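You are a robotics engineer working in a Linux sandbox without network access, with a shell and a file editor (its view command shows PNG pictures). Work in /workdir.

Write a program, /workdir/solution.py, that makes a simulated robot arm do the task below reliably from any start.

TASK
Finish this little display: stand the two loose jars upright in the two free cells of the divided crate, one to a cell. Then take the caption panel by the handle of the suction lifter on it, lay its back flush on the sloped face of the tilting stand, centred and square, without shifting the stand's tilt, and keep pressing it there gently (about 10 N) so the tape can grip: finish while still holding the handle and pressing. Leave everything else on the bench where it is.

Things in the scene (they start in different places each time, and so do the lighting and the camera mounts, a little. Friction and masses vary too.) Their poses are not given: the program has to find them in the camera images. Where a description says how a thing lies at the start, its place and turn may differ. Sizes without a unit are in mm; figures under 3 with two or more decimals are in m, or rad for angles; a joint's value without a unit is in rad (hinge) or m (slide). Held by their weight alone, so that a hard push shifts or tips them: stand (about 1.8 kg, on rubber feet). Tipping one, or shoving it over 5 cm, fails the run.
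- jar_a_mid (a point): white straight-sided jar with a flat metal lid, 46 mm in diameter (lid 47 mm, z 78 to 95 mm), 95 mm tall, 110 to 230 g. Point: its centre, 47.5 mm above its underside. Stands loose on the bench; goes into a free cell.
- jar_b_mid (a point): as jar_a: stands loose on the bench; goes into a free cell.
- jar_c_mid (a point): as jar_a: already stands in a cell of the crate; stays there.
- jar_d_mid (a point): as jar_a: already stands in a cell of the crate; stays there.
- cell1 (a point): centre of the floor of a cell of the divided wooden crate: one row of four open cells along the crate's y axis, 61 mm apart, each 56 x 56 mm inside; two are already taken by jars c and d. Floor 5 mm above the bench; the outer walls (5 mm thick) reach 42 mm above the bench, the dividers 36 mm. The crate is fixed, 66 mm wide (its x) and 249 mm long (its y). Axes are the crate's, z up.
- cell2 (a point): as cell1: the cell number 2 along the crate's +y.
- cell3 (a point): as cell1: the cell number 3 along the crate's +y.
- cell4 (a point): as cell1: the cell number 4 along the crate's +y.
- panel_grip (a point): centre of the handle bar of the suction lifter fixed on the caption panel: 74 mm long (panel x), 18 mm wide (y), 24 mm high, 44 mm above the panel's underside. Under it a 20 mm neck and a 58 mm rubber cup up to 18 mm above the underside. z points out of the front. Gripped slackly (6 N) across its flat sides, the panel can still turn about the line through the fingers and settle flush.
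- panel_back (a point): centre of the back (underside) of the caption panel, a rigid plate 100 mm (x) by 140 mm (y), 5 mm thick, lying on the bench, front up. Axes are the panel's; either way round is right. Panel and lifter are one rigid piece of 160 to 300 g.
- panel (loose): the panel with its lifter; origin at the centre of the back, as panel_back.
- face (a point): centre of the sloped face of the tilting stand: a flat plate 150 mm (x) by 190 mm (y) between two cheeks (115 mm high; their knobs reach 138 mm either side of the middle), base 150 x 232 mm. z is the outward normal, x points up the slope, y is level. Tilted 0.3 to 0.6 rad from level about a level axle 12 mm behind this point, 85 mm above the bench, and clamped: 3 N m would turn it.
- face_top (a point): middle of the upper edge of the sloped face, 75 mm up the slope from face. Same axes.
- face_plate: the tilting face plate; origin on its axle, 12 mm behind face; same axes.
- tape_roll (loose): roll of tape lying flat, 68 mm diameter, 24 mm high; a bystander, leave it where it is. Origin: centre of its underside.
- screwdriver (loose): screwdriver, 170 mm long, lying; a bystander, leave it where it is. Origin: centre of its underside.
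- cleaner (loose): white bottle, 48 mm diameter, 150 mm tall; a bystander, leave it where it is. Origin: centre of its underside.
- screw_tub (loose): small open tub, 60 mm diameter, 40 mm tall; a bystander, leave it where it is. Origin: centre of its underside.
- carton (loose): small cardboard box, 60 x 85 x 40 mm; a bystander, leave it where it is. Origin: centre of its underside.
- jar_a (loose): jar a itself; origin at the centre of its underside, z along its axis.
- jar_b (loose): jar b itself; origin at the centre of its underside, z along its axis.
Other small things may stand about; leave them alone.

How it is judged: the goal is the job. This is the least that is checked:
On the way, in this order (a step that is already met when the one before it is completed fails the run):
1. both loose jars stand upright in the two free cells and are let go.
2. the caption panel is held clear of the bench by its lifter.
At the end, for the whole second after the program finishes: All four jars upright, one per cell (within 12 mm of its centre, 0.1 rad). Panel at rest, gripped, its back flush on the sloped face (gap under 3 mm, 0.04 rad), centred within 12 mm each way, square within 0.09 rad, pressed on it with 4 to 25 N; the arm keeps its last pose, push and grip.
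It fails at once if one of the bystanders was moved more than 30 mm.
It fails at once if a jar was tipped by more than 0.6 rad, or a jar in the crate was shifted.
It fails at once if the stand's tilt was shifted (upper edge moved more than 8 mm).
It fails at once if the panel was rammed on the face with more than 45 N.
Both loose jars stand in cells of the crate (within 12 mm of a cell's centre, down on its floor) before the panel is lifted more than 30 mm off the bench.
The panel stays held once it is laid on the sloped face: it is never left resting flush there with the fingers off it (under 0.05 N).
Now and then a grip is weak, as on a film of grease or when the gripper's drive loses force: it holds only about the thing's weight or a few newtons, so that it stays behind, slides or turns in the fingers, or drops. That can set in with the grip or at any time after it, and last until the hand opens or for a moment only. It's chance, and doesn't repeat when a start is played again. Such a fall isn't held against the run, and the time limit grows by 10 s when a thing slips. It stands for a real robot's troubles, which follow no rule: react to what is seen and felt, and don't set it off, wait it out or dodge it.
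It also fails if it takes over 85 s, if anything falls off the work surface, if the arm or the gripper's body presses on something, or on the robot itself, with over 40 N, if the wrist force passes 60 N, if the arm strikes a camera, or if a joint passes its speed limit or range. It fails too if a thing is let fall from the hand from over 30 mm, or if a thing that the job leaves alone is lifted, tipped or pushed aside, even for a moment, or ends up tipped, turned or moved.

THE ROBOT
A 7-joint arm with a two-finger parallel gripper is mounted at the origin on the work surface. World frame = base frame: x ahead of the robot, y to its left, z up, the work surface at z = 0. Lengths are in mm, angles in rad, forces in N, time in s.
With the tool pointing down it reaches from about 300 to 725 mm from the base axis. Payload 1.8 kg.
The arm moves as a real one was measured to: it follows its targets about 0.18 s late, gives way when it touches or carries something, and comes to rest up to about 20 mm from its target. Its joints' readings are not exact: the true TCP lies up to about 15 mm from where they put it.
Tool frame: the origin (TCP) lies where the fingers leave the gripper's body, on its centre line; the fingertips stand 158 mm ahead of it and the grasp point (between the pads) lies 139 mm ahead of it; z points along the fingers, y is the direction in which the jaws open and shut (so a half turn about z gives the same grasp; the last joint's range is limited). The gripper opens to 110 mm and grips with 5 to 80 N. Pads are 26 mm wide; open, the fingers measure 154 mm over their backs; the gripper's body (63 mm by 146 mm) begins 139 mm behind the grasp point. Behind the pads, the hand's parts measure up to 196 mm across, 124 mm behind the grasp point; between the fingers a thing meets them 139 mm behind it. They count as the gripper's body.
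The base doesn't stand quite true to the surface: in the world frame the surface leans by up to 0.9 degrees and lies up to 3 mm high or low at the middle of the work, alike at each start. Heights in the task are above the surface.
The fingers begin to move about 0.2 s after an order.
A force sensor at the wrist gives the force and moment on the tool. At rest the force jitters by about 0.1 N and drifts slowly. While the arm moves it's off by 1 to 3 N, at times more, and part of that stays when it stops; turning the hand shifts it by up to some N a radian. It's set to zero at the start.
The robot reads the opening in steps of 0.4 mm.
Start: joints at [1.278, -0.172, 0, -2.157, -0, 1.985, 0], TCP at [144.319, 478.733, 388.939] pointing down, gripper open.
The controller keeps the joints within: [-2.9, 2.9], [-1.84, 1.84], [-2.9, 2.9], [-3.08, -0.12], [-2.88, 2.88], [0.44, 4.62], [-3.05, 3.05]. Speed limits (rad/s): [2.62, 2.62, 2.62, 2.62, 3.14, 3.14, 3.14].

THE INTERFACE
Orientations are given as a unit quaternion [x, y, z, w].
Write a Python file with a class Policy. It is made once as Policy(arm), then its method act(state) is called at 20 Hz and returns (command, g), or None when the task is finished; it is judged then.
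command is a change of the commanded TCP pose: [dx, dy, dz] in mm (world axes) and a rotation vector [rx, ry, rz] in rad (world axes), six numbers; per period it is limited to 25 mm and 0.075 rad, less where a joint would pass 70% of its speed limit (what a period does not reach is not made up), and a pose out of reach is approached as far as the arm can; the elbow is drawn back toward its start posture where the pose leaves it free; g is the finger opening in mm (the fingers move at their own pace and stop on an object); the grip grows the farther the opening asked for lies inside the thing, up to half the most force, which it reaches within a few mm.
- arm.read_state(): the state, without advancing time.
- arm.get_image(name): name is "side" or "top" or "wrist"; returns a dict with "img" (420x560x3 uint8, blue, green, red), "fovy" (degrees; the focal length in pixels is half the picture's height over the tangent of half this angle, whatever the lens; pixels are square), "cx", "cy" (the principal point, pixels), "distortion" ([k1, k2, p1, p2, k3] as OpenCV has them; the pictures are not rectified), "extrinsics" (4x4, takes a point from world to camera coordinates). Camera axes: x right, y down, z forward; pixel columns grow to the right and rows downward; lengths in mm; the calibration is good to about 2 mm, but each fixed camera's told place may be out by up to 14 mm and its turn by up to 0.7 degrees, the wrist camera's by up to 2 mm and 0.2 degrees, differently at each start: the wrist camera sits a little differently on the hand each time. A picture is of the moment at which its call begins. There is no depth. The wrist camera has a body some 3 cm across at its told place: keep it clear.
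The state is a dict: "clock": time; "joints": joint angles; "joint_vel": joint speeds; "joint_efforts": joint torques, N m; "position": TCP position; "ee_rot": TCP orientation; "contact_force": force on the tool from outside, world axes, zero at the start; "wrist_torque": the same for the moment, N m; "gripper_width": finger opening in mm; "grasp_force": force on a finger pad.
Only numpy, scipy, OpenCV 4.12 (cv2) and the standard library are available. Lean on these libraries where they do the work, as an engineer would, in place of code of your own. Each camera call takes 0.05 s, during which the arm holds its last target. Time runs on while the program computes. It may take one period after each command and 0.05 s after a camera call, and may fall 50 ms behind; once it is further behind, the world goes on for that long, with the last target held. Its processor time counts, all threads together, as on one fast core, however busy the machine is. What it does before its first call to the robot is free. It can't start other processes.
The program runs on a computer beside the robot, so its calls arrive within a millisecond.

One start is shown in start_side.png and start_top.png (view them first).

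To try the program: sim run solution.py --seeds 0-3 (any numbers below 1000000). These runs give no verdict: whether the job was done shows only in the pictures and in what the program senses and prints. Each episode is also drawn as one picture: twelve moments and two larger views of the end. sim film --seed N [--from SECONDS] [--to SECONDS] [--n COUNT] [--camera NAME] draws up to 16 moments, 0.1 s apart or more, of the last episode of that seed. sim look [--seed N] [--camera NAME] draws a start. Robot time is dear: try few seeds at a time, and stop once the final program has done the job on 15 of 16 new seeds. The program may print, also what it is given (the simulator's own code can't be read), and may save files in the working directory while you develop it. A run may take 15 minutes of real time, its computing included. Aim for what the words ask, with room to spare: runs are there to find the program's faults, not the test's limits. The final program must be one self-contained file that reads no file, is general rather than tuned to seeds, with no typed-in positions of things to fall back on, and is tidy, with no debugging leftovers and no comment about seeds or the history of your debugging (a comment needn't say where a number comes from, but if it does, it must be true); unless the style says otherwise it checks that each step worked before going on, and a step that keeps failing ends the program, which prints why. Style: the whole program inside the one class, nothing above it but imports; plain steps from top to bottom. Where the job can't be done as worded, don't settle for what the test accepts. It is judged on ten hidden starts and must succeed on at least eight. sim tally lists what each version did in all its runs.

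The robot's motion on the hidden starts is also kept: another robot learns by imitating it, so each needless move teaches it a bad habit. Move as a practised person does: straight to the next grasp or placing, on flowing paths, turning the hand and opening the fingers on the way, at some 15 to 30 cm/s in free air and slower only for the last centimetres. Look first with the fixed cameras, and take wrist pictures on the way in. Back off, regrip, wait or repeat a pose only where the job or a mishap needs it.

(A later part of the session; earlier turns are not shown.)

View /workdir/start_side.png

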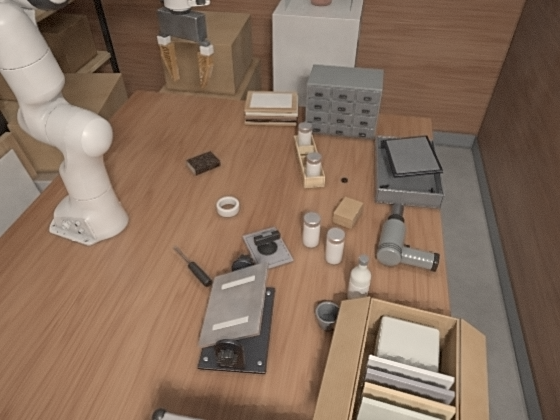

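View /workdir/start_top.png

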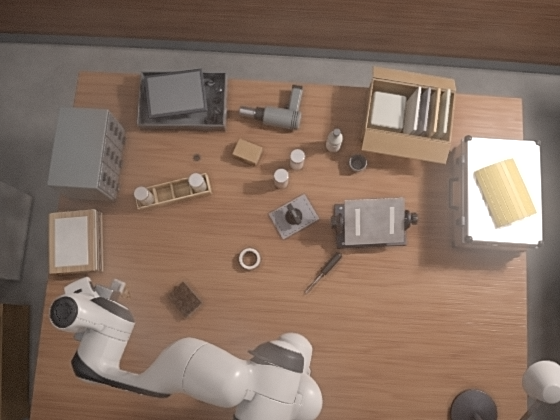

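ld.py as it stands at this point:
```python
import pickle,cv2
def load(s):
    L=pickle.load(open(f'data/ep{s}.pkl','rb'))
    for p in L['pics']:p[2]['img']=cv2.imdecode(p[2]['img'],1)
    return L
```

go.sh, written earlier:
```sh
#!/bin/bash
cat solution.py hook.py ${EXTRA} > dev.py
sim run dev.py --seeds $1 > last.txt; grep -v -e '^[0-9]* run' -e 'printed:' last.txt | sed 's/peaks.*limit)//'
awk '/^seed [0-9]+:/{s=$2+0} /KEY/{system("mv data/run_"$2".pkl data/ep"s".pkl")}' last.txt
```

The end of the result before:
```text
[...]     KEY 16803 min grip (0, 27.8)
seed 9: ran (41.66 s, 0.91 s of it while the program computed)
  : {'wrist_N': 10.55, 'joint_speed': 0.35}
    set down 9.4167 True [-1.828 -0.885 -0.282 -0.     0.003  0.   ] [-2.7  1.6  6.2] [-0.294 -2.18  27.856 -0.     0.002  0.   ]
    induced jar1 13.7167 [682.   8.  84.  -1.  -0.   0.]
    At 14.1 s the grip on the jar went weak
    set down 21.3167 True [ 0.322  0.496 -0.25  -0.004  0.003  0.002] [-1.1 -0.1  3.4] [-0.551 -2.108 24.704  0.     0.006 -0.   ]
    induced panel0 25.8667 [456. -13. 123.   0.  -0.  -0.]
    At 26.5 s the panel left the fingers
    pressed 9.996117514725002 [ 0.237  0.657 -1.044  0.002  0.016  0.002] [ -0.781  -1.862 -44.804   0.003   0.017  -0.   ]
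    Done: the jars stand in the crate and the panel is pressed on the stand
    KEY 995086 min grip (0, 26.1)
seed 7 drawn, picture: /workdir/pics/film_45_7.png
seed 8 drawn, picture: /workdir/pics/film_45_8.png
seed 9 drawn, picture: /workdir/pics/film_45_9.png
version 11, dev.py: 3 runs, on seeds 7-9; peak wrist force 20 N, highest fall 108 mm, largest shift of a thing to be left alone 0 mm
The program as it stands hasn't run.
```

```bash
cd /workdir; python3 - <<'E'
from ld import load
import numpy as np
for s in (7,8,9):
    L=load(s);F=np.array([r['st']['contact_force'] for r in L['log']]);d=np.linalg.norm(np.diff(F,axis=0),axis=1)
    print(s,[('%.2f'%L['log'][i+1]['st']['clock'],round(d[i],1),L['log'][i+1]['at'][-2]) for i in np.where(d>6)[0]])
E
python3 show.py 8 nl 27.9 31 | cut -c1-160;python3 show.py 8 l 15.3 17.3 | cut -c1-160; python3 show.py 8 p 27.8 31
```

View /workdir/pics/a.png

```text
7 [('8.39', np.float64(16.6), 'move:373'), ('8.44', np.float64(14.7), 'move:373'), ('19.89', np.float64(6.4), 'wait:380')]
8 [('6.02', np.float64(7.4), 'wait:380'), ('6.37', np.float64(8.2), 'wait:380'), ('11.22', np.float64(15.4), 'wait:380'), ('11.27', np.float64(13.6), 'wait:380'), ('11.72', np.float64(6.7), 'move:373'), ('17.57', np.float64(26.3), 'wait:380'), ('17.62', np.float64(25.2), 'wait:380')]
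9 [('8.87', np.float64(17.8), 'move:373'), ('8.92', np.float64(10.6), 'move:373'), ('16.37', np.float64(6.1), 'wait:380')]
28.02   422   -88   223  -199  -114   -19 |    3.8    0.1    9.9     3   -25     4 |   -1.7    7.3    0.5 | 6 23.8 0.0 press_panel:216 move:373
28.12   418  -113   226  -192  -142   -19 |    1.6    0.7   10.5    -3   -15     6 |   -3.2    5.8   -0.4 | 50 9.4 0.0 recover:270 wait:380
28.22   416  -140   226  -178  -180   -21 |    1.6   -0.3    9.0    -2   -15     5 |   -1.6    5.3    0.6 | 50 6.4 0.0 recover:270 wait:380
28.32   411  -167   223  -166  -215   -22 |   -0.2   -2.6    5.0    -3   -11     5 |   -2.6    3.4   -0.6 | 50 6.0 0.0 recover:270 wait:380
28.42   406  -190   220  -158  -240   -22 |   -3.0   -4.7    1.2    -6    -6     6 |   -1.8    4.9   -2.5 | 50 32.1 0.0 recover:270 wait:380
28.57   403  -210   220  -148  -265   -27 |   -4.0   -4.9   -0.2    -6    -1     2 |   -1.9    3.8   -1.7 | 50 49.1 0.0 recover:282 move:373
28.67   404  -213   221  -147  -269   -29 |   -3.3   -1.9    0.4    -8     3     1 |   -2.2    5.0   -1.7 | 50 49.9 0.0 recover:282 move:373
28.82   406  -207   224  -138  -263   -31 |   -0.2    3.1    1.2     1     5    -2 |   -1.9    5.1   -1.2 | 50 49.9 0.0 recover:282 move:373
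28.92   405  -200   226  -133  -246   -34 |    1.6    2.1    1.4     5     0    -5 |   -0.3    4.3   -1.2 | 50 49.9 0.0 recover:283 wait:380
29.02   400  -188   227  -135  -205   -32 |    0.2    0.5    0.5     4     3    -4 |   -0.7    3.8   -1.2 | 50 49.9 0.0 recover:283 wait:380
29.17   390  -159   230  -141  -130   -23 |   -0.1   -0.2    1.8    -2    -4     3 |   -1.6    7.2   -0.4 | 50 49.9 0.0 recover:283 wait:380
29.27   387  -143   231  -141   -92   -22 |    2.0   -1.3    3.0    -2   -14     2 |   -1.4    5.9    0.6 | 50 49.9 0.0 recover:283 wait:380
29.42   382  -127   230  -138   -42   -27 |    2.0    0.8    1.7     1    -4    -4 |   -1.4    6.5   -0.1 | 50 49.9 0.0 recover:283 wait:380
29.52   382  -124   228  -132   -34   -30 |    2.7    0.7   -0.3     7    -3    -7 |   -1.0    6.1   -0.8 | 50 49.9 0.0 recover:283 wait:380
29.62   382  -125   227  -134   -32   -29 |    2.3    0.2   -0.8     5    -2    -6 |   -1.4    5.1   -0.0 | 50 49.9 0.0 recover:283 wait:380
29.77   381  -125   227  -138   -30   -25 |    1.2    0.0   -1.1     1     1    -2 |   -1.4    5.5   -0.5 | 50 49.9 0.0 recover:283 wait:380
29.87   381  -125   227  -139   -30   -25 |    1.1   -0.1   -1.0    -0     0    -2 |   -1.5    5.1   -0.3 | 50 49.9 0.0 recover:283 wait:380
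30.02   381  -125   227  -139   -31   -25 |    1.1   -0.3   -0.8    -1    -0    -2 |   -1.5    5.2   -0.1 | 50 49.9 0.0 recover:286 move:373
30.12   380  -125   227  -140   -31   -24 |    1.0   -0.4   -0.7    -2    -0    -1 |   -1.2    4.8   -0.0 | 50 49.9 0.0 recover:286 move:373
30.22   378  -121   228  -131   -26   -18 |   -0.3    1.8   -0.3     3     4     5 |   -1.1    4.5   -0.3 | 50 49.9 0.0 recover:286 move:373
30.32   375  -113   229  -110   -24   -14 |   -0.9    2.3    0.5     6     6     8 |   -1.9    3.9    0.4 | 50 49.9 0.0 recover:286 move:373
30.42   370  -100   230   -78   -23   -12 |   -0.8    2.3    1.1     7     6     9 |   -1.8    3.6    0.5 | 50 49.9 0.0 recover:286 move:373
30.52   363   -80   231   -33   -22   -11 |   -0.4    3.1    1.7     8     6    10 |   -2.0    4.5   -0.9 | 50 49.9 0.0 recover:286 move:373
30.62   354   -55   232    21   -21   -11 |   -0.1    4.3    2.4     6     5    10 |   -1.6    4.5    0.0 | 50 49.9 0.0 recover:286 move:373
30.72   344   -29   234    78   -21   -12 |   -0.7    6.1    3.3     6     3     7 |   -0.1    5.0   -0.8 | 50 49.9 0.0 recover:286 move:373
30.82   333    -4   235   135   -22   -13 |   -1.8    7.0    3.8     6     1     5 |   -2.1    5.2   -2.0 | 50 49.9 0.0 recover:286 move:373
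30.92   323    20   236   192   -23   -14 |   -2.7    6.4    3.9     7    -2     4 |   -1.4    4.2    0.3 | 50 49.9 0.0 recover:286 move:373
27.97 panel  H NO    0.3   -0.4  -45.6    3.4    0.2    0.0 19/143 d4
27.97 panel  H NO    0.3   -0.4  -45.6    3.4    0.2    0.0 22/146 d4
27.97 stand    ok  454.1 -355.2  108.2  -65.0 -473.6  -39.8 95/98 d16
28.47 panel    NO  423.1 -128.2   -5.1 -189.0  -23.6  -21.4 60/155 d45
28.47 stand    ok  452.9 -356.0  103.5  -69.2 -466.7  -28.9 188/192 d10
28.77 panel    NO  423.1 -128.2   -5.1 -189.0  -23.6  -21.4 73/152 d45
28.77 stand    ok  452.8 -355.5  103.2  -69.9 -465.4  -27.2 181/184 d6
29.07 panel    NO  423.1 -128.2   -5.1 -189.0  -23.6  -21.4 70/175 d45
29.07 stand    ok  452.2 -355.3  104.1  -70.6 -464.2  -25.7 186/192 d6
29.37 panel    NO  423.1 -128.2   -5.1 -189.0  -23.6  -21.4 94/214 d45
29.37 stand    ok  452.6 -356.4  105.4  -70.9 -464.7  -26.4 141/142 d8
29.67 panel    NO  423.1 -128.2   -5.1 -189.0  -23.6  -21.4 68/214 d45
29.97 panel    NO  423.1 -128.2   -5.1 -189.0  -23.6  -21.4 73/214 d45
15.37   557    49   160  1629    22   -18 |    3.8    2.1   -3.6    -2    -3    -2 |    1.7    0.1   -3.3 | 34 45.4 4.0 place_jar:179 move:373
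15.47   556    51   187  1630    21   -18 |    2.3    3.2   -0.3    -1    -4    -2 |    0.9   -0.7   -0.5 | 34 45.4 3.6 recover:264 move:373
15.57   553    55   210  1631    20   -20 |    1.1    2.8    3.8    -1    -6    -4 |    1.5    0.0    0.2 | 34 45.4 3.6 recover:265 move:373
15.67   550    60   224  1635    19   -19 |   -0.6    1.1    4.8     3    -6    -3 |    1.7    0.8    0.1 | 34 45.4 3.6 recover:265 move:373
15.77   550    63   228  1639    19   -21 |   -0.9    1.8    2.2     6    -6    -5 |    1.5   -0.2   -1.0 | 34 45.4 3.6 recover:265 move:373
15.87   549    62   225  1637    19   -18 |   -1.4    1.0   -1.1     5    -6    -2 |    1.7   -0.1   -1.1 | 34 45.4 3.6 recover:265 move:373
15.97   550    58   218  1633    20   -14 |   -1.7    0.8   -3.4     1    -6     2 |    1.1   -0.5   -2.7 | 34 45.4 3.6 recover:265 move:373
16.07   551    52   210  1628    20   -13 |   -1.8    2.4   -4.8    -3    -5     3 |    1.4   -1.6   -1.7 | 34 45.4 3.6 recover:265 move:373
16.17   552    48   201  1622    21   -12 |   -1.3    0.9   -4.9    -9    -4     3 |    2.1   -1.0   -2.4 | 34 42.7 40.0 recover:265 move:373
16.27   553    47   192  1622    22   -13 |   -0.9    0.1   -4.8   -10    -4     3 |    1.6   -0.2   -1.7 | 34 42.7 40.0 recover:265 move:373
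16.37   553    47   182  1623    22   -13 |   -0.9    0.2   -4.9    -8    -4     3 |    2.0   -0.0   -2.0 | 34 42.7 40.0 recover:265 move:373
16.47   552    47   172  1624    22   -13 |   -1.0    0.3   -5.0    -7    -4     3 |    1.1    0.6   -2.2 | 34 42.7 40.0 recover:265 move:373
16.57   552    47   162  1625    22   -13 |   -1.2    0.4   -4.9    -7    -4     3 |    1.0   -1.3   -2.2 | 34 42.7 40.0 recover:265 move:373
16.67   552    48   153  1625    22   -14 |   -1.2    0.5   -4.7    -6    -3     2 |    0.9   -0.3   -2.0 | 34 42.7 40.0 recover:265 move:373
16.77   552    48   143  1626    22   -14 |   -1.2    0.6   -4.5    -6    -3     2 |    0.9    0.5   -1.7 | 34 42.7 40.0 recover:265 move:373
16.87   552    48   134  1626    22   -15 |   -1.2    0.6   -4.3    -5    -3     1 |    1.4   -0.7   -2.5 | 34 42.7 40.0 recover:265 move:373
16.97   552    48   124  1627    22   -15 |   -1.2    0.6   -4.2    -5    -3     1 |    1.7    0.2   -1.4 | 34 43.8 15.6 recover:265 move:373
17.07   552    48   114  1628    23   -15 |   -1.2    0.7   -4.1    -4    -3     1 |    1.4    0.1   -0.9 | 34 42.7 40.0 recover:265 move:373
17.17   552    48   104  1628    23   -15 |   -1.2    0.7   -4.0    -3    -2     1 |    1.6    0.4   -1.0 | 34 42.7 40.0 recover:266 wait:380
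17.27   552    48    95  1629    23   -16 |   -1.1    0.8   -3.9    -3    -2     0 |    1.5   -0.4   -1.2 | 34 42.7 40.0 recover:266 wait:380
```

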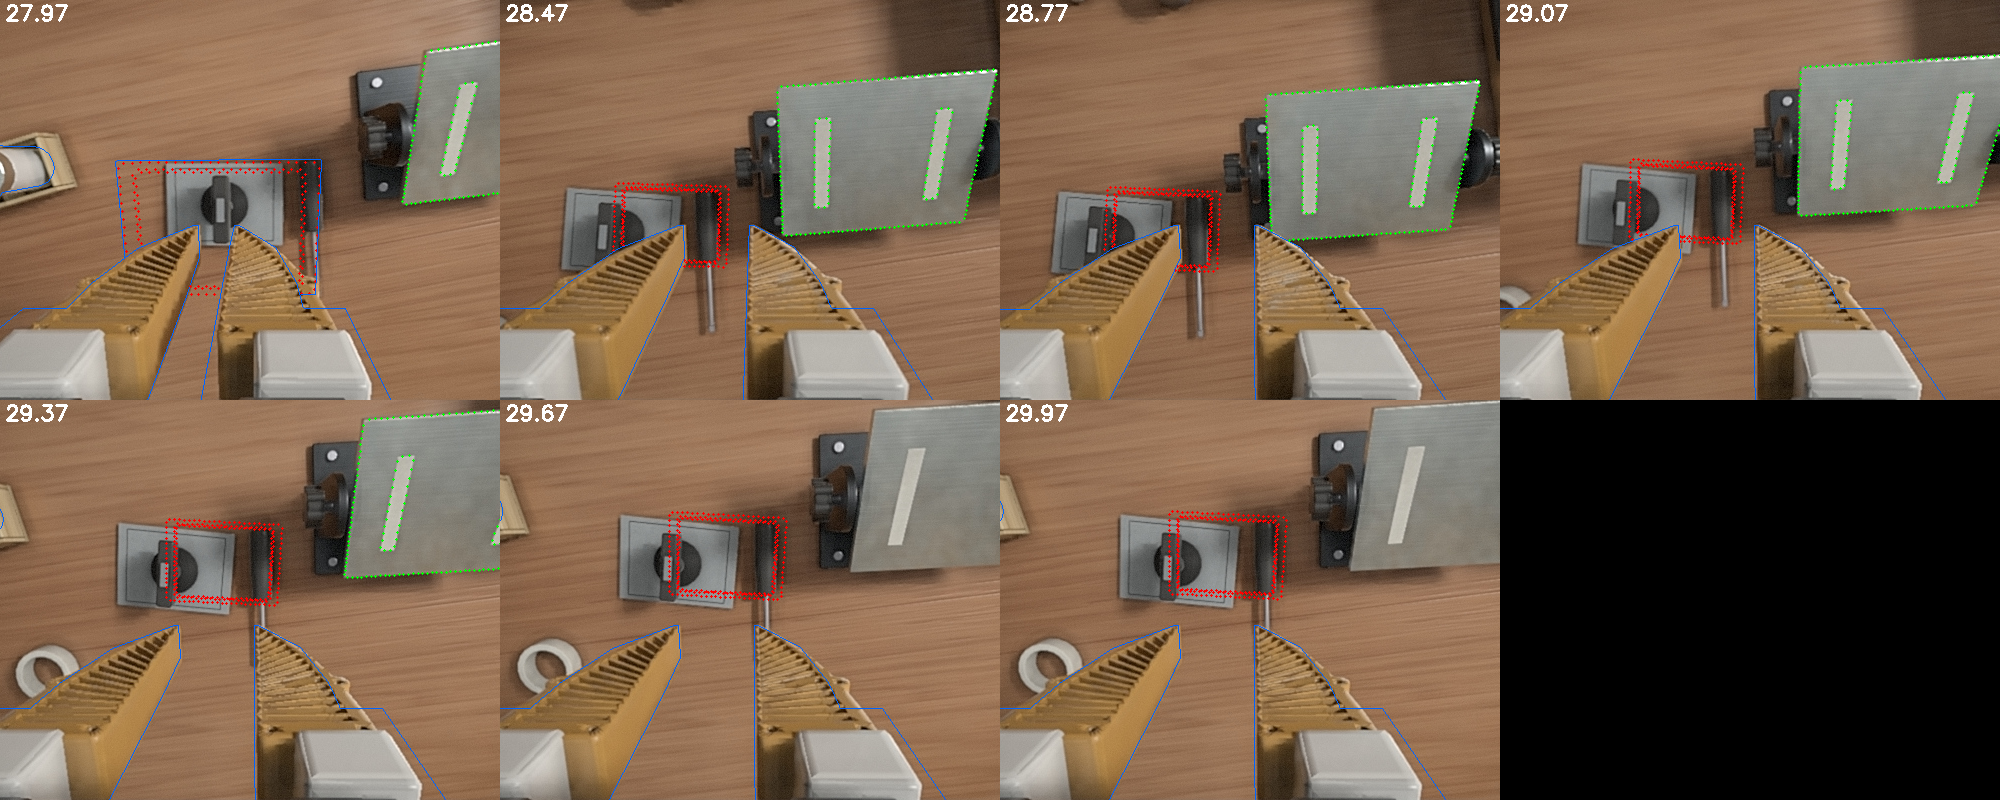

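```bash
cd /workdir && cat -n solution.py
```

```bash
cd /workdir && cat go.sh hook.py drop.py ed.py; sim tally | tail -40
```

```text
     1	import copy
     2	import itertools
     3	from collections import deque
     4	from types import SimpleNamespace
     5	
     6	import cv2
     7	import numpy as np
     8	from scipy.optimize import least_squares
     9	from scipy.spatial.transform import Rotation
    10	
    11	
    12	class Policy:
    13	    """Stands two jars in the crate, then presses the caption panel on the stand.
    14	
    15	    A pose is [x, y, z, yaw, pitch, roll] (mm, rad) of a frame whose z points up.
    16	    The hand's frame lies at the grasp point, with y along the jaws and x toward the wrist camera.
    17	    A jar's frame lies on top of its lid; the crate's and the panel's lie under their middles.
    18	    """
    19	
    20	    PERIOD = 0.05
    21	    LAG = 0.23                      # the arm follows the planned path this late
    22	    BLEND = 0.4                     # paths are averaged over this time, which rounds their corners
    23	    FAST, NEAR, SLOW, TURN = 260.0, 140.0, 35.0, 1.2
    24	    TRAVEL = 190.0                  # hand height at which the fingertips clear all that stands about
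    25	    CARRY = 228.0                   # and at which a held jar does
    26	    GRASP_AHEAD = 139.0
    27	    JAR_HEIGHT, JAR_GRIP, JAR_OPEN = 95.0, -27.0, 76.0
    28	    HANDLE_GRIP, HANDLE_OPEN = 46.0, 50.0
    29	    CELL_Y = np.array([-91.5, -30.5, 30.5, 91.5])
    30	    CELL_FLOOR, RIM = 5.0, 42.0
    31	    PRESS, FIRM, WEIGHT = 10.0, 32.0, 2.0       # N: on the face, on a pad in a sound grip, of a held thing
    32	    TRIES = 4
    33	    YAW, PITCH = np.eye(6)[3:5]
    34	    STEP = 3.0                      # mm per pixel of the bench map
    35	
    36	    # the arm's links (modified Denavit-Hartenberg: m, m, quarter turns) and its measured give, in SI units
    37	    LINKS = ((0, .333, 0), (0, 0, -1), (0, .316, 1), (.0825, 0, 1), (-.0825, .384, -1), (0, 0, 1), (.088, .107, 1))
    38	    JOINT_STIFFNESS = np.array([40, 23, 56, 23, 34, 23, 9.5])
    39	    JOINT_DAMPING = np.array([5.5, 5.3, 6, 4.9, 2.7, 1.9, 1])
    40	    JOINT_FRICTION = np.array([.75, .9, .72, .9, .75, .8, .44])
    41	    TOOL_STIFFNESS = np.repeat([330, 13], 3)
    42	    TOOL_DAMPING = np.repeat([35, 2], 3)
    43	    MILLI = np.repeat([1000, 1], 3)
    44	
    45	    class Mishap(Exception):
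    46	        """A thing has slipped or is not where it was expected; the step is tried again."""
    47	
    48	    class Thing:
    49	        """An estimate of a thing's pose, with the edges (point, outward normal) by which it is found."""
    50	
    51	        def __init__(self, name, pose, edges, *expected):
    52	            self.name, self.pose, self.edges = name, np.array(pose, float), edges
    53	            self.expect(*expected)
    54	
    55	        def expect(self, sigma, doubt, tries=np.zeros((1, 6))):
    56	            self.cov = np.diag(np.square(sigma) + 1e-8)
    57	            self.doubt = doubt      # how far around the pose to search
    58	            self.tries = tries      # other changes of pose to search from
    59	            self.eye = None         # the hand's pose at the last sighting
    60	
    61	    def __init__(self, arm):
    62	        cv2.setNumThreads(1)
    63	        self.arm = arm
    64	        self.state = None
    65	        self.held = None
    66	        self.opening = 110.0
    67	        self.top_error = np.zeros(6)        # of the top camera, known once the wrist camera has seen a jar
    68	        self.steps = self.run()
    69	
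    70	    def act(self, state):
    71	        self.state = state
    72	        try:
    73	            return next(self.steps, None)
    74	        except RuntimeError as why:
    75	            print("Stopped:", why)
    76	            return None
    77	
    78	    # ------------------------------------------------------------------ the job
    79	
    80	    def run(self):
    81	        self.survey()
    82	        self.start_motion()
    83	        while self.loose:
    84	            yield from self.persist(self.shelve_jar)
    85	        yield from self.persist(self.mount_panel)
    86	        print("Done: the jars stand in the crate and the panel is pressed on the stand")
    87	
    88	    def persist(self, step):
    89	        for _ in range(self.TRIES):
    90	            try:
    91	                yield from step()
    92	                return
    93	            except self.Mishap as why:
    94	                print(f"At {self.state['clock']:.1f} s {why}")
    95	                yield from self.recover()
    96	        raise RuntimeError(f"the {self.target.name} could not be placed in {self.TRIES} tries")
    97	
    98	    def shelve_jar(self):
    99	        if not self.loose:                  # it fell into a free cell
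   100	            return
   101	        jar, cell = self.plan_order()[0]
   102	        yaw = self.lead[3] if self.is_over(jar) else self.jar_yaw(jar)
   103	        yield from self.pick(jar, lambda: self.shifted(self.upright(jar.pose[:3], yaw), self.JAR_GRIP),
   104	                             self.JAR_OPEN, 46.0, 60.0)
   105	        yield from self.place_jar(cell)
   106	        self.loose.remove(jar)
   107	        self.filled.append(cell)
   108	
   109	    def mount_panel(self):
   110	        panel = self.panel
   111	        self.watched = [panel, self.face]
   112	        yield from self.pick(panel, lambda: self.shifted(panel.pose, self.HANDLE_GRIP), self.HANDLE_OPEN, 18.0, 45.0)
   113	        yield from self.press_panel()
   114	
   115	    def plan_order(self):
   116	        """The pairing of jars and free cells that gives the shortest way."""
   117	        def length(plan):
   118	            stops = [self.hand()]
   119	            for jar, cell in plan:
   120	                stops += [jar.pose, self.cell_pose(cell)]
   121	            stops = np.array(stops + [self.panel.pose])[:, :2]
   122	            return np.linalg.norm(np.diff(stops, axis=0), axis=1).sum()
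   123	        free = [cell for cell in range(4) if cell not in self.filled]
   124	        return min((list(zip(jars, cells)) for jars in itertools.permutations(self.loose)
   125	                    for cells in itertools.permutations(free)), key=length)
   126	
   127	    def pick(self, thing, grasp, opening, width, mouth):
   128	        """Fly over a thing, come down to `mouth` above the grasp, then around it, and close the fingers."""
   129	        def over():
   130	            return self.raised(grasp(), self.TRAVEL)
   131	
   132	        def gate():
   133	            return self.shifted(grasp(), mouth)
   134	
   135	        self.target, self.looking = thing, True
   136	        if not self.is_over(thing):
   137	            yield from self.move(self.raised(self.lead, self.TRAVEL), self.FAST)
   138	            yield from self.move(over, self.FAST, lambda: self.hand()[2] > self.TRAVEL - 50)
   139	            self.opening = opening
   140	            yield from self.move(over, self.FAST)
   141	        mouth = min(mouth, self.lead[2] - grasp()[2])
   142	        yield from self.move(gate, self.NEAR)
   143	        yield from self.line_up(thing, gate, 8.0)
   144	        yield from self.move(grasp, 0.7 * self.NEAR)
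   145	        self.looking = False
   146	        yield from self.wait(lambda: self.hand()[2] < grasp()[2] + 12, 1.5)
   147	        self.opening = width - 12
   148	        if not (yield from self.wait(lambda: self.state["grasp_force"] > self.FIRM, 1.0)):
   149	            raise self.Mishap(f"the grip on the {thing.name} is weak or empty")
   150	
   151	        inside = self.between(self.hand(), thing.pose)
   152	        inside[[1, 3, 5]] = 0               # the pads centre and square what they close on
   153	        edges = self.jar_edges() if thing.name == "jar" else thing.edges
   154	        self.held = self.Thing(thing.name, inside, edges, [1.5, 2, 2, .01, .02, 0], 4)
   155	        self.held.width, self.held.taken, self.held.weak = self.state["gripper_width"], self.lead.copy(), 0
   156	        self.watched.remove(thing)
   157	        self.looking, self.push = True, np.array([0, 0, self.WEIGHT])
   158	        yield from self.move(self.shifted(self.lead, 10), 0.5 * self.NEAR)      # take its weight gently
   159	
   160	    def place_jar(self, cell):
   161	        """Carry the jar over the cell, lower it until it is felt on the floor, and let go."""
   162	        def seat():
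   163	            return self.hand_for(self.joined(self.cell_pose(cell), np.r_[nudge, 0, 0, 0]), self.held.pose)
   164	
   165	        def above(height):
   166	            # the joints misread the hand's tilt more than its travel: go plumb from where the cell was last seen
   167	            pose = seat()
   168	            sighted = 0 if self.crate.eye is None else self.crate.eye[2] - pose[2]
   169	            return np.r_[self.shifted(pose, sighted)[:2], pose[2] + height, pose[3:]]
   170	
   171	        def inside():
   172	            return self.hand()[2] - seat()[2] < 14
   173	
   174	        def touched():
   175	            return self.force()[2] - rest[2] > (2.8 if inside() else 4.5)
   176	
   177	        nudge, nudges = [0, 0, 0], [[-4, 0, 0], [4, 0, 0], [0, -4, 0], [0, 4, 0]]
   178	        yield from self.move(self.raised(self.lead, self.CARRY), self.FAST)
   179	        yield from self.move(lambda: self.raised(above(0), self.CARRY), self.FAST)
   180	        yield from self.move(lambda: above(self.RIM + 5), 0.85 * self.NEAR)
   181	        while True:
   182	            yield from self.line_up(self.crate, lambda: above(self.RIM + 5), 3.0)
   183	            rest = self.force()
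   184	            yield from self.move(lambda: above(8), 0.5 * self.NEAR, touched)
   185	            yield from self.move(lambda: above(-8), self.SLOW, touched)
   186	            yield from self.wait(touched, 0.6)
   187	            self.halt()
   188	            self.look()
   189	            print('set down', self.state['clock'], touched(), self.between(seat(), self.hand()).round(3), (self.force() - rest).round(1), self.held.pose.round(3))
   190	            if inside():
   191	                break
   192	            if not nudges:
   193	                raise RuntimeError("the jar keeps landing on the crate's rim")
   194	            print(f"At {self.state['clock']:.1f} s the jar landed on the crate's rim")
   195	            shove = self.rotation(self.hand()).inv().apply(self.force() - rest)
   196	            nudge = nudges.pop(int(np.argmax(np.dot(nudges, shove))))
   197	            yield from self.move(lambda: above(self.RIM + 5), 0.5 * self.NEAR)
   198	            yield from self.wait(self.at_rest, 1.0)
   199	        self.opening, self.held, self.push = 68.0, None, np.zeros(3)
   200	        if not (yield from self.wait(lambda: self.state["gripper_width"] > 47, 1.5)):
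   201	            raise RuntimeError("the fingers do not open")
   202	
   203	    def press_panel(self):
   204	        """Carry the panel over the face, lay it on and press."""
   205	        def above(height):
   206	            # the hand makes up for a panel that has turned in the fingers, unless it swings freely there
   207	            turned = self.held.pose[4]
   208	            kept = 0 if self.held.weak > 3 else np.clip(turned, -0.25, 0.25)
   209	            settled = self.joined((kept - turned) * self.PITCH, self.held.pose)
   210	            return self.hand_for(self.shifted(self.face.pose, height), settled)
   211	
   212	        def pressing():
   213	            return (self.force() - rest) @ normal
   214	
   215	        yield from self.move(self.raised(self.lead, self.TRAVEL + 25), self.FAST)
   216	        yield from self.move(lambda: above(90), self.FAST)
   217	        for _ in range(self.TRIES):
   218	            yield from self.move(lambda: above(16), 0.7 * self.NEAR)
   219	            yield from self.line_up(self.face, lambda: above(16), 5.0)
   220	            normal = self.rotation(self.face.pose).apply([0, 0, 1])
   221	            yield from self.move(lambda: above(5), self.SLOW)
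   222	            rest = self.force()
   223	            yield from self.move(lambda: above(-25), 0.4 * self.SLOW, lambda: pressing() > 3.5)
   224	            self.halt()
   225	
   226	            # from here the arm is steered by force, and the pads let the panel settle flush
   227	            carrying = self.push
   228	            self.trimming, self.push = 0, carrying - 5 * normal
   229	            steady, end = 0, self.state["clock"] + 4
   230	            while steady < 10 and self.state["clock"] < end:
   231	                self.push -= normal * 3.0 * (self.PRESS - pressing()) * self.PERIOD
   232	                self.push /= max(1, np.linalg.norm(self.push) / 30)
   233	                yield from self.tick()
   234	                steady = steady + 1 if abs(pressing() - self.PRESS) < 1.5 else 0
   235	            off = self.between(self.face.pose, self.joined(self.hand(), self.held.pose))
   236	            print('pressed', pressing(), off.round(3), self.held.pose.round(3))
   237	            if steady and np.all(abs(off) < [9, 9, 6, .06, .05, .05]):
   238	                return
   239	            print(f"At {self.state['clock']:.1f} s the panel does not lie right on the face")
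   240	            self.trimming, self.push = 1, carrying
   241	            yield from self.move(self.shifted(self.lead, 16), self.SLOW)
   242	            yield from self.wait(self.at_rest, 1.0)
   243	        raise RuntimeError("the panel does not seat on the face")
   244	
   245	    def check_grip(self):
   246	        """A weak grip is renewed while the thing is still over its place; further on it is carried and watched."""
   247	        held = self.held
   248	        if self.state["gripper_width"] < held.width - 5:
   249	            raise self.Mishap(f"the {held.name} left the fingers")
   250	        held.weak = held.weak + 1 if self.state["grasp_force"] < self.FIRM else 0
   251	        away = self.hand() - held.taken
   252	        if np.hypot(*away[:2]) < 15 and held.weak > (0 if away[2] < 15 else 3):
   253	            raise self.Mishap(f"the grip on the {held.name} went weak")
   254	
   255	    def recover(self):
   256	        """Put back what is weakly held, open the hand, and find the thing again."""
   257	        thing, held = self.target, self.held
   258	        self.held, self.looking = None, False
   259	        self.trimming, self.push = 1, np.zeros(3)
   260	        dropped = held and self.state["gripper_width"] < held.width - 5
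   261	        if held and not dropped:
   262	            if self.hand()[2] < held.taken[2] + 15:
   263	                self.halt()
   264	            yield from self.move(lambda: np.r_[held.taken[:2], self.lead[2], held.taken[3:]], self.FAST)
   265	            yield from self.move(held.taken, 0.7 * self.NEAR)
   266	            yield from self.wait(self.at_rest, 1.5)
   267	        elif dropped and np.linalg.norm(self.hand()[:2] - held.taken[:2]) > 10:
< truncated lines 268-559 >
   560	        # the side camera's told place is off as well, so only the tilt is taken from it
   561	        tilted = self.Thing("stand", self.face.pose, self.face.edges, [10, 10, 3, .01, .1, .005], 45,
   562	                            np.outer(np.linspace(-.15, .15, 7), self.PITCH))
   563	        if self.fit(self.picture("side"), tilted):
   564	            self.face.pose[4] = tilted.pose[4]
   565	
   566	        self.lids, self.filled = self.find_jars(grey, light)
   567	        self.loose = [self.Thing("jar", lid, self.lid_edges(), [15, 15, 8, 0, 0, 0], 48) for lid in self.lids]
   568	        # the jaws lie across the crate, with the wrist camera ahead on the way there
   569	        way = self.crate.pose[:3] - np.mean([thing.pose[:3] for thing in self.loose + [self.panel]], axis=0)
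   570	        self.crate_turn = np.copysign(np.pi / 2, self.rotation(self.crate.pose).apply([0, 1, 0]) @ way)
   571	
   572	        self.panel.expect([10, 10, 8, .03, .012, .012], 22)
   573	        self.crate.expect([10, 10, 8, .03, .005, .02], 22)
   574	        self.face.expect([10, 10, 8, .03, .05, .02], 22)
   575	        self.watched = self.loose + [self.panel, self.crate, self.face]
   576	        for thing in self.watched:
   577	            thing.pose += self.top_error
   578	
   579	    def cell_at(self, lid):
   580	        x, y = self.between(self.crate.pose, lid)[:2]
   581	        return int(abs(self.CELL_Y - y).argmin()) if abs(x) < 33 and abs(y) < 124 else None
   582	
   583	    def contrast(self, image, size, yaw, shape):
   584	        """Everywhere, the image's mean over a shape less that over its surround."""
   585	        span = np.arange(-(size // self.STEP), size // self.STEP + 1) * self.STEP
   586	        x, y = np.meshgrid(span, span, indexing="ij")
   587	        inside, around = shape(abs(np.cos(yaw) * x + np.sin(yaw) * y), abs(np.cos(yaw) * y - np.sin(yaw) * x))
   588	        return cv2.filter2D(image, -1, (inside / inside.sum() - around / around.sum()).astype(np.float32))
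   589	
   590	    def match(self, image, size, name, shape):
   591	        yaws = np.radians(np.arange(-90, 90, 7.5))
   592	        score = np.array([self.contrast(image, size, yaw, shape) for yaw in yaws]) * self.reachable
   593	        k, i, j = np.unravel_index(score.argmax(), score.shape)
   594	        if score.max() < 0.45:
   595	            raise RuntimeError(f"the top camera does not find the {name}")
   596	        return np.r_[self.grid[i, j], 0, yaws[k], 0, 0]
   597	
   598	    def find_jars(self, grey, light):
   599	        """The lids on the bench and the taken cells. A lid is a pale, smooth, sharply edged disc."""
   600	        pale = self.flat(self.top, grey * np.clip(1 + 2.5 * light, 0, 1), self.JAR_HEIGHT)
   601	        light = self.flat(self.top, light, self.JAR_HEIGHT)
   602	        edgy = np.minimum(cv2.magnitude(cv2.Sobel(light, -1, 1, 0), cv2.Sobel(light, -1, 0, 1)) / 0.8, 1)
   603	        score = self.contrast(pale, 36, 0, lambda x, y: (np.hypot(x, y) < 22, abs(np.hypot(x, y) - 30.5) < 4.5))
   604	        score += self.contrast(edgy, 36, 0, lambda x, y: (abs(np.hypot(x, y) - 23.5) < 2, np.hypot(x, y) < 17))
   605	        score *= self.reachable
   606	
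   607	        def near(spot, distance):
   608	            return np.linalg.norm(self.grid - spot[:2], axis=2) < distance
   609	        cells = self.points(self.crate.pose, np.outer(self.CELL_Y, [0, 1, 0]))
   610	        taken = np.array([score[near(cell, 12)].max() for cell in cells])
   611	        for cell in cells:
   612	            score[near(cell, 45)] = 0
   613	        lids = []
   614	        while len(lids) < 2 and score.max() > 1.2:
   615	            lids.append(np.r_[self.grid[np.unravel_index(score.argmax(), score.shape)], self.JAR_HEIGHT, 0, 0, 0])
   616	            score[near(lids[-1], 40)] = 0
   617	        filled = np.argsort(taken)[len(lids):]
   618	        if taken[filled].min() < 0.8:
   619	            raise RuntimeError("the top camera does not find four upright jars")
   620	        return lids, filled.tolist()
   621	
   622	    # ------------------------------------------------------------------ edge models
   623	
   624	    @staticmethod
   625	    def lid_edges():
   626	        """The lid's flat top, inside its chamfer."""
   627	        turn = np.linspace(0, 2 * np.pi, 48, endpoint=False)
   628	        out = np.c_[np.cos(turn), np.sin(turn), 0 * turn]
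   629	        return np.c_[22.5 * out, out]
   630	
   631	    def jar_edges(self):
   632	        """The lid and the part of the jar's foot that the wrist camera sees in the hand."""
   633	        lid = self.lid_edges()
   634	        return np.vstack([lid, lid[lid[:, 3] > 0.55] - [0, 0, self.JAR_HEIGHT, 0, 0, 0]])
   635	
   636	    @staticmethod
   637	    def box_edges(half_x, half_y, z, spacing=5):
   638	        along_x = np.linspace(4 - half_x, half_x - 4, int(2 * half_x / spacing))
   639	        along_y = np.linspace(4 - half_y, half_y - 4, int(2 * half_y / spacing))
   640	        return np.array([[s * half_x, y, z, s, 0, 0] for s in (-1, 1) for y in along_y]
   641	                        + [[x, s * half_y, z, 0, s, 0] for s in (-1, 1) for x in along_x], float)
   642	
   643	    def panel_edges(self):
   644	        """The panel's outline and both flanks of the dark frame printed on it."""
   645	        return np.vstack([self.box_edges(50, 70, 5, 6), self.box_edges(43.3, 58.4, 5, 6),
   646	                          self.box_edges(45.3, 60.4, 5, 6) * [1, 1, 1, -1, -1, 1]])
   647	
   648	    def face_edges(self):
   649	        """The plate's outline and its two strips of tape."""
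   650	        tapes = [self.box_edges(45, 7, 0, 7) + [0, y, 0, 0, 0, 0] for y in (-55, 55)]
   651	        return np.vstack([self.box_edges(75, 95, 0)] + tapes)
   652	
   653	    def crate_edges(self):
   654	        """Both flanks of the pale tops of the walls and dividers."""
   655	        edges = [self.box_edges(33, 124.5, self.RIM, 7)]
   656	        for y in self.CELL_Y:
   657	            cell = self.box_edges(28, 28, self.RIM, 7) * [1, 1, 1, -1, -1, 1] + [0, y, 0, 0, 0, 0]
   658	            cell[(cell[:, 4] != 0) & (abs(cell[:, 1]) < 100), 2] = 36       # the dividers are lower
   659	            edges.append(cell)
   660	        return np.vstack(edges)
   661	
   662	    # ------------------------------------------------------------------ wrist pictures
   663	
   664	    def look(self):
   665	        """Take a wrist picture and update what is held and what is watched."""
   666	        self.state = self.arm.read_state()
   667	        self.looked = self.state["clock"]
   668	        hand = self.hand()
   669	        # a jar tells the top camera's error without ambiguity, so one is sighted first
   670	        nearby = [thing for thing in self.watched if np.linalg.norm(thing.pose[:2] - hand[:2]) < 330
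   671	                  and (self.top_error.any() or thing.name == "jar")]
   672	        if not (nearby or self.held):
   673	            return
   674	        picture = self.picture("wrist")
   675	        solids = self.hand_solids(hand)
   676	        if self.held:
   677	            self.follow_held(picture, hand, self.outline(picture, solids))
   678	            carried = self.joined(hand, self.held.pose)
   679	            solids.append(self.cylinder(carried, 24) if self.held.name == "jar"
   680	                          else self.block(carried, [-51, 51], [-71, 71], [0, 5]))
   681	        solids += [self.cylinder(self.cell_pose(cell), 24) for cell in self.filled]
   682	        for thing in nearby:
   683	            jars = [self.cylinder(jar.pose, 24) for jar in self.loose
   684	                    if jar is not thing and jar in self.watched and jar.eye is not None]
   685	            self.follow(thing, picture, hand, self.outline(picture, solids + jars))
   686	        self.state = self.arm.read_state()
   687	
   688	    def hand_solids(self, hand):
   689	        gap = self.state["gripper_width"] / 2
   690	        solids = [self.block(hand, [-40, 20], [-100, 100], [139, 160])]
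   691	        for s in (-1, 1):
   692	            solids.append(np.vstack([self.block(hand, [-11, 11], [s * gap, s * (gap + 3)], [-19]),
   693	                                     self.block(hand, [-14, 14], [s * gap, s * (gap + 24)], [30]),
   694	                                     self.block(hand, [-14, 14], [s * gap, s * (gap + 30)], [70, 139])]))
   695	            solids.append(self.block(hand, [-14, 14], [s * gap, s * (gap + 45)], [90, 139]))
   696	        return solids
   697	
   698	    def follow(self, thing, picture, hand, hidden):
   699	        guess = copy.copy(thing)
   700	        if thing.eye is not None:           # the joints' errors change as the arm moves
   701	            moved = np.linalg.norm((hand - thing.eye) * [1, 1, 1, 150, 150, 150])
   702	            if moved < 10:                  # the same view again tells nothing new
   703	                return
   704	            turned = 0 if thing.name == "jar" else 2e-5 * moved
   705	            guess.cov = thing.cov + np.diag(np.square(np.repeat([0.3 + 0.02 * moved, turned], 3)))
   706	            guess.doubt, guess.tries = min(20, 6 + 2 * int(moved / 50)), np.zeros((1, 6))
   707	        if not self.fit(picture, guess, hidden):
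   708	            return
   709	        if not self.top_error.any():        # it is much the same for all things
   710	            self.top_error[:3] = guess.pose[:3] - thing.pose[:3]
   711	            for other in self.watched:
   712	                other.pose, other.doubt = other.pose + self.top_error, 22
   713	        thing.pose, thing.cov, thing.eye = guess.pose, guess.cov, hand
   714	
   715	    def follow_held(self, picture, hand, hidden):
   716	        """Measure the held thing in the hand's frame: it may slide along the fingers or turn between them."""
   717	        held = self.held
   718	        picture = copy.copy(picture)
   719	        picture.view = picture.view @ np.r_[np.c_[self.rotation(hand).as_matrix(), hand[:3]], [[0, 0, 0, 1]]]
   720	        turn = np.array([held.pose[2], 0, -held.pose[0], 0, 1, 0])
   721	        held.cov = held.cov + np.diag(np.square([.3, .1, .7, 0, 0, 0])) + np.outer(turn, turn) * 0.008 ** 2
   722	        if self.fit(picture, held, hidden, share=0.45):
   723	            return
   724	        tries = [angle * turn + [0, 0, slide, 0, 0, 0]
   725	                 for angle in np.linspace(-.3, .3, 7) for slide in range(-24, 17, 8)]
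   726	        moved = self.Thing(held.name, held.pose, held.edges, [4, .5, 8, 0, .1, 0], 4, np.array(tries))
   727	        if self.fit(picture, moved, hidden, share=0.6):
   728	            held.pose, held.cov = moved.pose, moved.cov
   729	
   730	    def fit(self, picture, thing, hidden=None, share=0.55):
   731	        """Move a thing's pose onto its edges in a picture. False, and no change, if they do not show."""
   732	        shown = np.ones(picture.red.shape, np.uint8) if hidden is None else 1 - hidden
   733	        shown = cv2.erode(shown, np.ones((7, 7)), borderValue=0)
   734	        spots, normals = thing.edges[:, :3], thing.edges[:, 3:]
   735	        tangents = np.cross([0, 0, 1], normals)
   736	
   737	        def seen_at(pose):
   738	            """Pixels of the edge points, and the edges' outward normals there."""
   739	            pixels = self.project(picture, self.points(pose, spots))
   740	            along = self.project(picture, self.points(pose, spots + tangents)) - pixels
   741	            across = np.c_[along[:, 1], -along[:, 0]] / (np.linalg.norm(along, axis=1, keepdims=True) + 1e-9)
   742	            outward = self.project(picture, self.points(pose, spots + normals)) - pixels
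   743	            return pixels, across * np.sign((across * outward).sum(axis=1, keepdims=True))
   744	
   745	        # a wide search needs more of the thing in view than following it does
   746	        visible = self.sample(shown, seen_at(thing.pose)[0][None])[0]
   747	        if visible.sum() < (20 if thing.doubt <= 10 else min(70, 0.8 * len(spots))):
   748	            return False
   749	
   750	        # search: slide the model over the picture's gradients
   751	        slope = [cv2.Sobel(picture.pale, -1, *order, scale=1 / 8) for order in ((1, 0), (0, 1))]
   752	        weight = shown / (cv2.magnitude(*slope) + 6)
   753	        slope = cv2.merge([part * weight for part in slope])
   754	        span = np.arange(-thing.doubt, thing.doubt + 0.1, min(3, 1 + thing.doubt // 16))
   755	        slides = self.rotation(thing.pose).apply(list(itertools.product(span, span, [0])))
   756	        some = slice(None, None, 1 + len(spots) // 120)
   757	        best = -np.inf
   758	        for trial in thing.pose + thing.tries:
   759	            found = self.sample(slope, self.project(picture, self.points(trial, spots[some]) + slides[:, None]))
   760	            score = -np.einsum("spk,pk->s", found, seen_at(trial)[1][some])
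   761	            score *= 1 - 0.15 * (slides ** 2).sum(axis=1) / thing.doubt ** 2
   762	            if score.max() > best:
   763	                best, pose = score.max(), trial + np.r_[slides[score.argmax()], 0, 0, 0]
   764	
   765	        # refine: robust least squares on the strongest edges nearby, with the last estimate as a prior
   766	        prior = np.linalg.cholesky(np.linalg.inv(thing.cov)).T
   767	        for reach in (4.0, 2.5):
   768	            pixels, across = seen_at(pose)
   769	            offsets = np.arange(-reach - 1, reach + 1.1, 0.25)
   770	            profile = self.sample(picture.pale, pixels[:, None] + offsets[:, None] * across[:, None])
   771	            drop = profile[:, :-4] - profile[:, 4:]
   772	            peak = drop.argmax(axis=1)
   773	            visible = self.sample(shown, pixels[None])[0] > 0
   774	            use = visible & (drop.max(axis=1) > 4) & (peak > 0) & (peak < drop.shape[1] - 1)
   775	            if use.sum() < 14:
   776	                return False
   777	            targets = (pixels + offsets[peak + 2, None] * across)[use]
   778	
   779	            def misfit(trial):
   780	                return ((self.project(picture, self.points(trial, spots[use])) - targets) * across[use]).sum(axis=1)
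   781	
   782	            def residuals(trial):
   783	                off = misfit(trial)
   784	                return np.r_[0.6 * off / (1 + (off / 0.8) ** 2) ** 0.25, prior @ (trial - thing.pose)]
   785	            result = least_squares(residuals, pose, method="lm", x_scale=[1, 1, 1, .01, .01, .01], xtol=1e-4, ftol=1e-3)
   786	            pose = result.x
   787	        good = (abs(misfit(pose)) < 1.0).sum()
   788	        thing.q = good, visible.sum()
   789	        if good < max(14, share * visible.sum()):
   790	            return False
   791	        thing.pose, thing.cov = pose, np.linalg.inv(result.jac.T @ result.jac)
   792	        return True
```

```text
#!/bin/bash
cat solution.py hook.py ${EXTRA} > dev.py
sim run dev.py --seeds $1 > last.txt; grep -v -e '^[0-9]* run' -e 'printed:' last.txt | sed 's/peaks.*limit)//'
awk '/^seed [0-9]+:/{s=$2+0} /KEY/{system("mv data/run_"$2".pkl data/ep"s".pkl")}' last.txt


import pickle, os, time
Base = Policy
np.set_printoptions(suppress=True,linewidth=200)
class Policy(Base):
    def __init__(s, arm):
        super().__init__(arm); s.L=dict(log=[],pics=[],notes=[],ev=[])
        o=s
        class A:
            def read_state(_): return arm.read_state()
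            def get_image(_,n):
                c=arm.get_image(n); o.L['pics'].append((o.state['clock'],n,c,o.state)); return c
        s.arm=A()
    def fit(s,pic,th,hidden=None,*a,**k):
        b=th.pose.copy(); cov=th.cov.copy(); d=th.doubt; t=time.process_time(); th.q=None
        r=super().fit(pic,th,hidden,*a,**k)
        s.L['notes'].append(dict(i=len(s.L['pics'])-1,name=th.name,held=s.held is not None and th.edges is s.held.edges and pic.view is not s.L['pics'][-1][2]['extrinsics'],ok=r,q=th.q,before=b,cov=cov,doubt=d,pose=th.pose.copy(),cpu=time.process_time()-t,
            uv=s.project(pic,s.points(th.pose,th.edges[:,:3])).astype(np.float32),hid=None if hidden is None else np.packbits(hidden),view=pic.view))
        return r
    def act(s, st):
        try: r=super().act(st)
        except Exception:
            import traceback; traceback.print_exc(); r=None
        if hasattr(s,'trail'):
            g=s.steps; names=[]
            while g is not None and getattr(g,'gi_frame',None): names.append('%s:%d'%(g.gi_code.co_name,g.gi_frame.f_lineno)); g=g.gi_yieldfrom
            s.L['log'].append(dict(st=s.state,hand=s.hand(),lead=s.lead.copy(),due=s.path(s.state['clock']-s.LAG),trim=s.trim.copy(),g=s.opening,at=names,held=s.held is not None))
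        if r is None:
            print('KEY',s.key(),'min grip',min([(round(l['st']['grasp_force']),round(l['st']['clock'],1)) for l in s.L['log'] if l['held']] or [0]))
            for p in s.L['pics']: p[2]['img']=cv2.imencode('.jpg',p[2]['img'],[cv2.IMWRITE_JPEG_QUALITY,97,cv2.IMWRITE_JPEG_SAMPLING_FACTOR,cv2.IMWRITE_JPEG_SAMPLING_FACTOR_444])[1]
            pickle.dump(s.L,open('/workdir/data/run_%d.pkl'%s.key(),'wb'))
        return r
    def key(s):
        return int(s.L['pics'][0][2]['extrinsics'][0,3]*1000)%1000000

Base2 = Policy
class Policy(Base2):
    done = ()
    def cell_pose(s, cell):
        p = super().cell_pose(cell)
        return s.joined(p, np.array([6.5,0,0,0,0,0])) if s.held and len(s.loose)==2 and cell not in s.filled else p
    def act(s, st):
        r = super().act(st)
        if r is not None and s.held:
            d = s.hand()-s.held.taken
            key = s.held.name+str(len(s.loose))
            if key not in s.done and ((key=='jar1' and d[2]>12) or (key=='panel0' and d[2]>75)):
                s.done += (key,); s.until = st['clock']+(.9 if key=='jar1' else .3); s.w = 45.2 if key=='jar1' else 24; print('induced', key, st['clock'], s.hand().round())
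        if r is not None and st['clock'] < getattr(s,'until',0) and r[1]<s.w: r = (r[0], s.w)
        return r
s=open('solution.py').read()
def rep(a,b):
    global s
    assert s.count(a)==1,(s.count(a),a); s=s.replace(a,b)
def between(a,b,new):
    global s
    i=s.index(a);j=s.index(b,i);s=s[:i]+new+s[j:]
def save(): open('solution.py','w').write(s)
version 1, probe.py: 2 runs, on seeds 0-1; peak wrist force 0 N, highest fall 0 mm, largest shift of a thing to be left alone 0 mm
version 2, probe.py: 16 runs, on seeds 0-15; peak wrist force 0 N, highest fall 0 mm, largest shift of a thing to be left alone 0 mm
version 3, probe.py: 1 runs, on seeds 0; peak wrist force 2 N, highest fall 0 mm, largest shift of a thing to be left alone 0 mm
version 4, dev.py: 1 runs, on seeds 0; peak wrist force 9 N, highest fall 1 mm, largest shift of a thing to be left alone 2 mm
version 5, dev.py: 1 runs, on seeds 1; peak wrist force 11 N, highest fall 8 mm, largest shift of a thing to be left alone 1 mm
version 6, dev.py: 1 runs, on seeds 1; peak wrist force 10 N, highest fall 0 mm, largest shift of a thing to be left alone 0 mm
version 7, dev.py: 1 runs, on seeds 2; peak wrist force 9 N, highest fall 0 mm, largest shift of a thing to be left alone 0 mm
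version 8, dev.py: 4 runs, on seeds 3-6; peak wrist force 10 N, highest fall 0 mm, largest shift of a thing to be left alone 0 mm
version 9, dev.py: 3 runs, on seeds 7-9; peak wrist force 4 N, highest fall 128 mm, largest shift of a thing to be left alone 0 mm
version 10, dev.py: 12 runs, on seeds 10-21; peak wrist force 26 N, highest fall 0 mm, largest shift of a thing to be left alone 0 mm
version 11, dev.py: 3 runs, on seeds 7-9; peak wrist force 20 N, highest fall 108 mm, largest shift of a thing to be left alone 0 mm
The program as it stands hasn't run.
```

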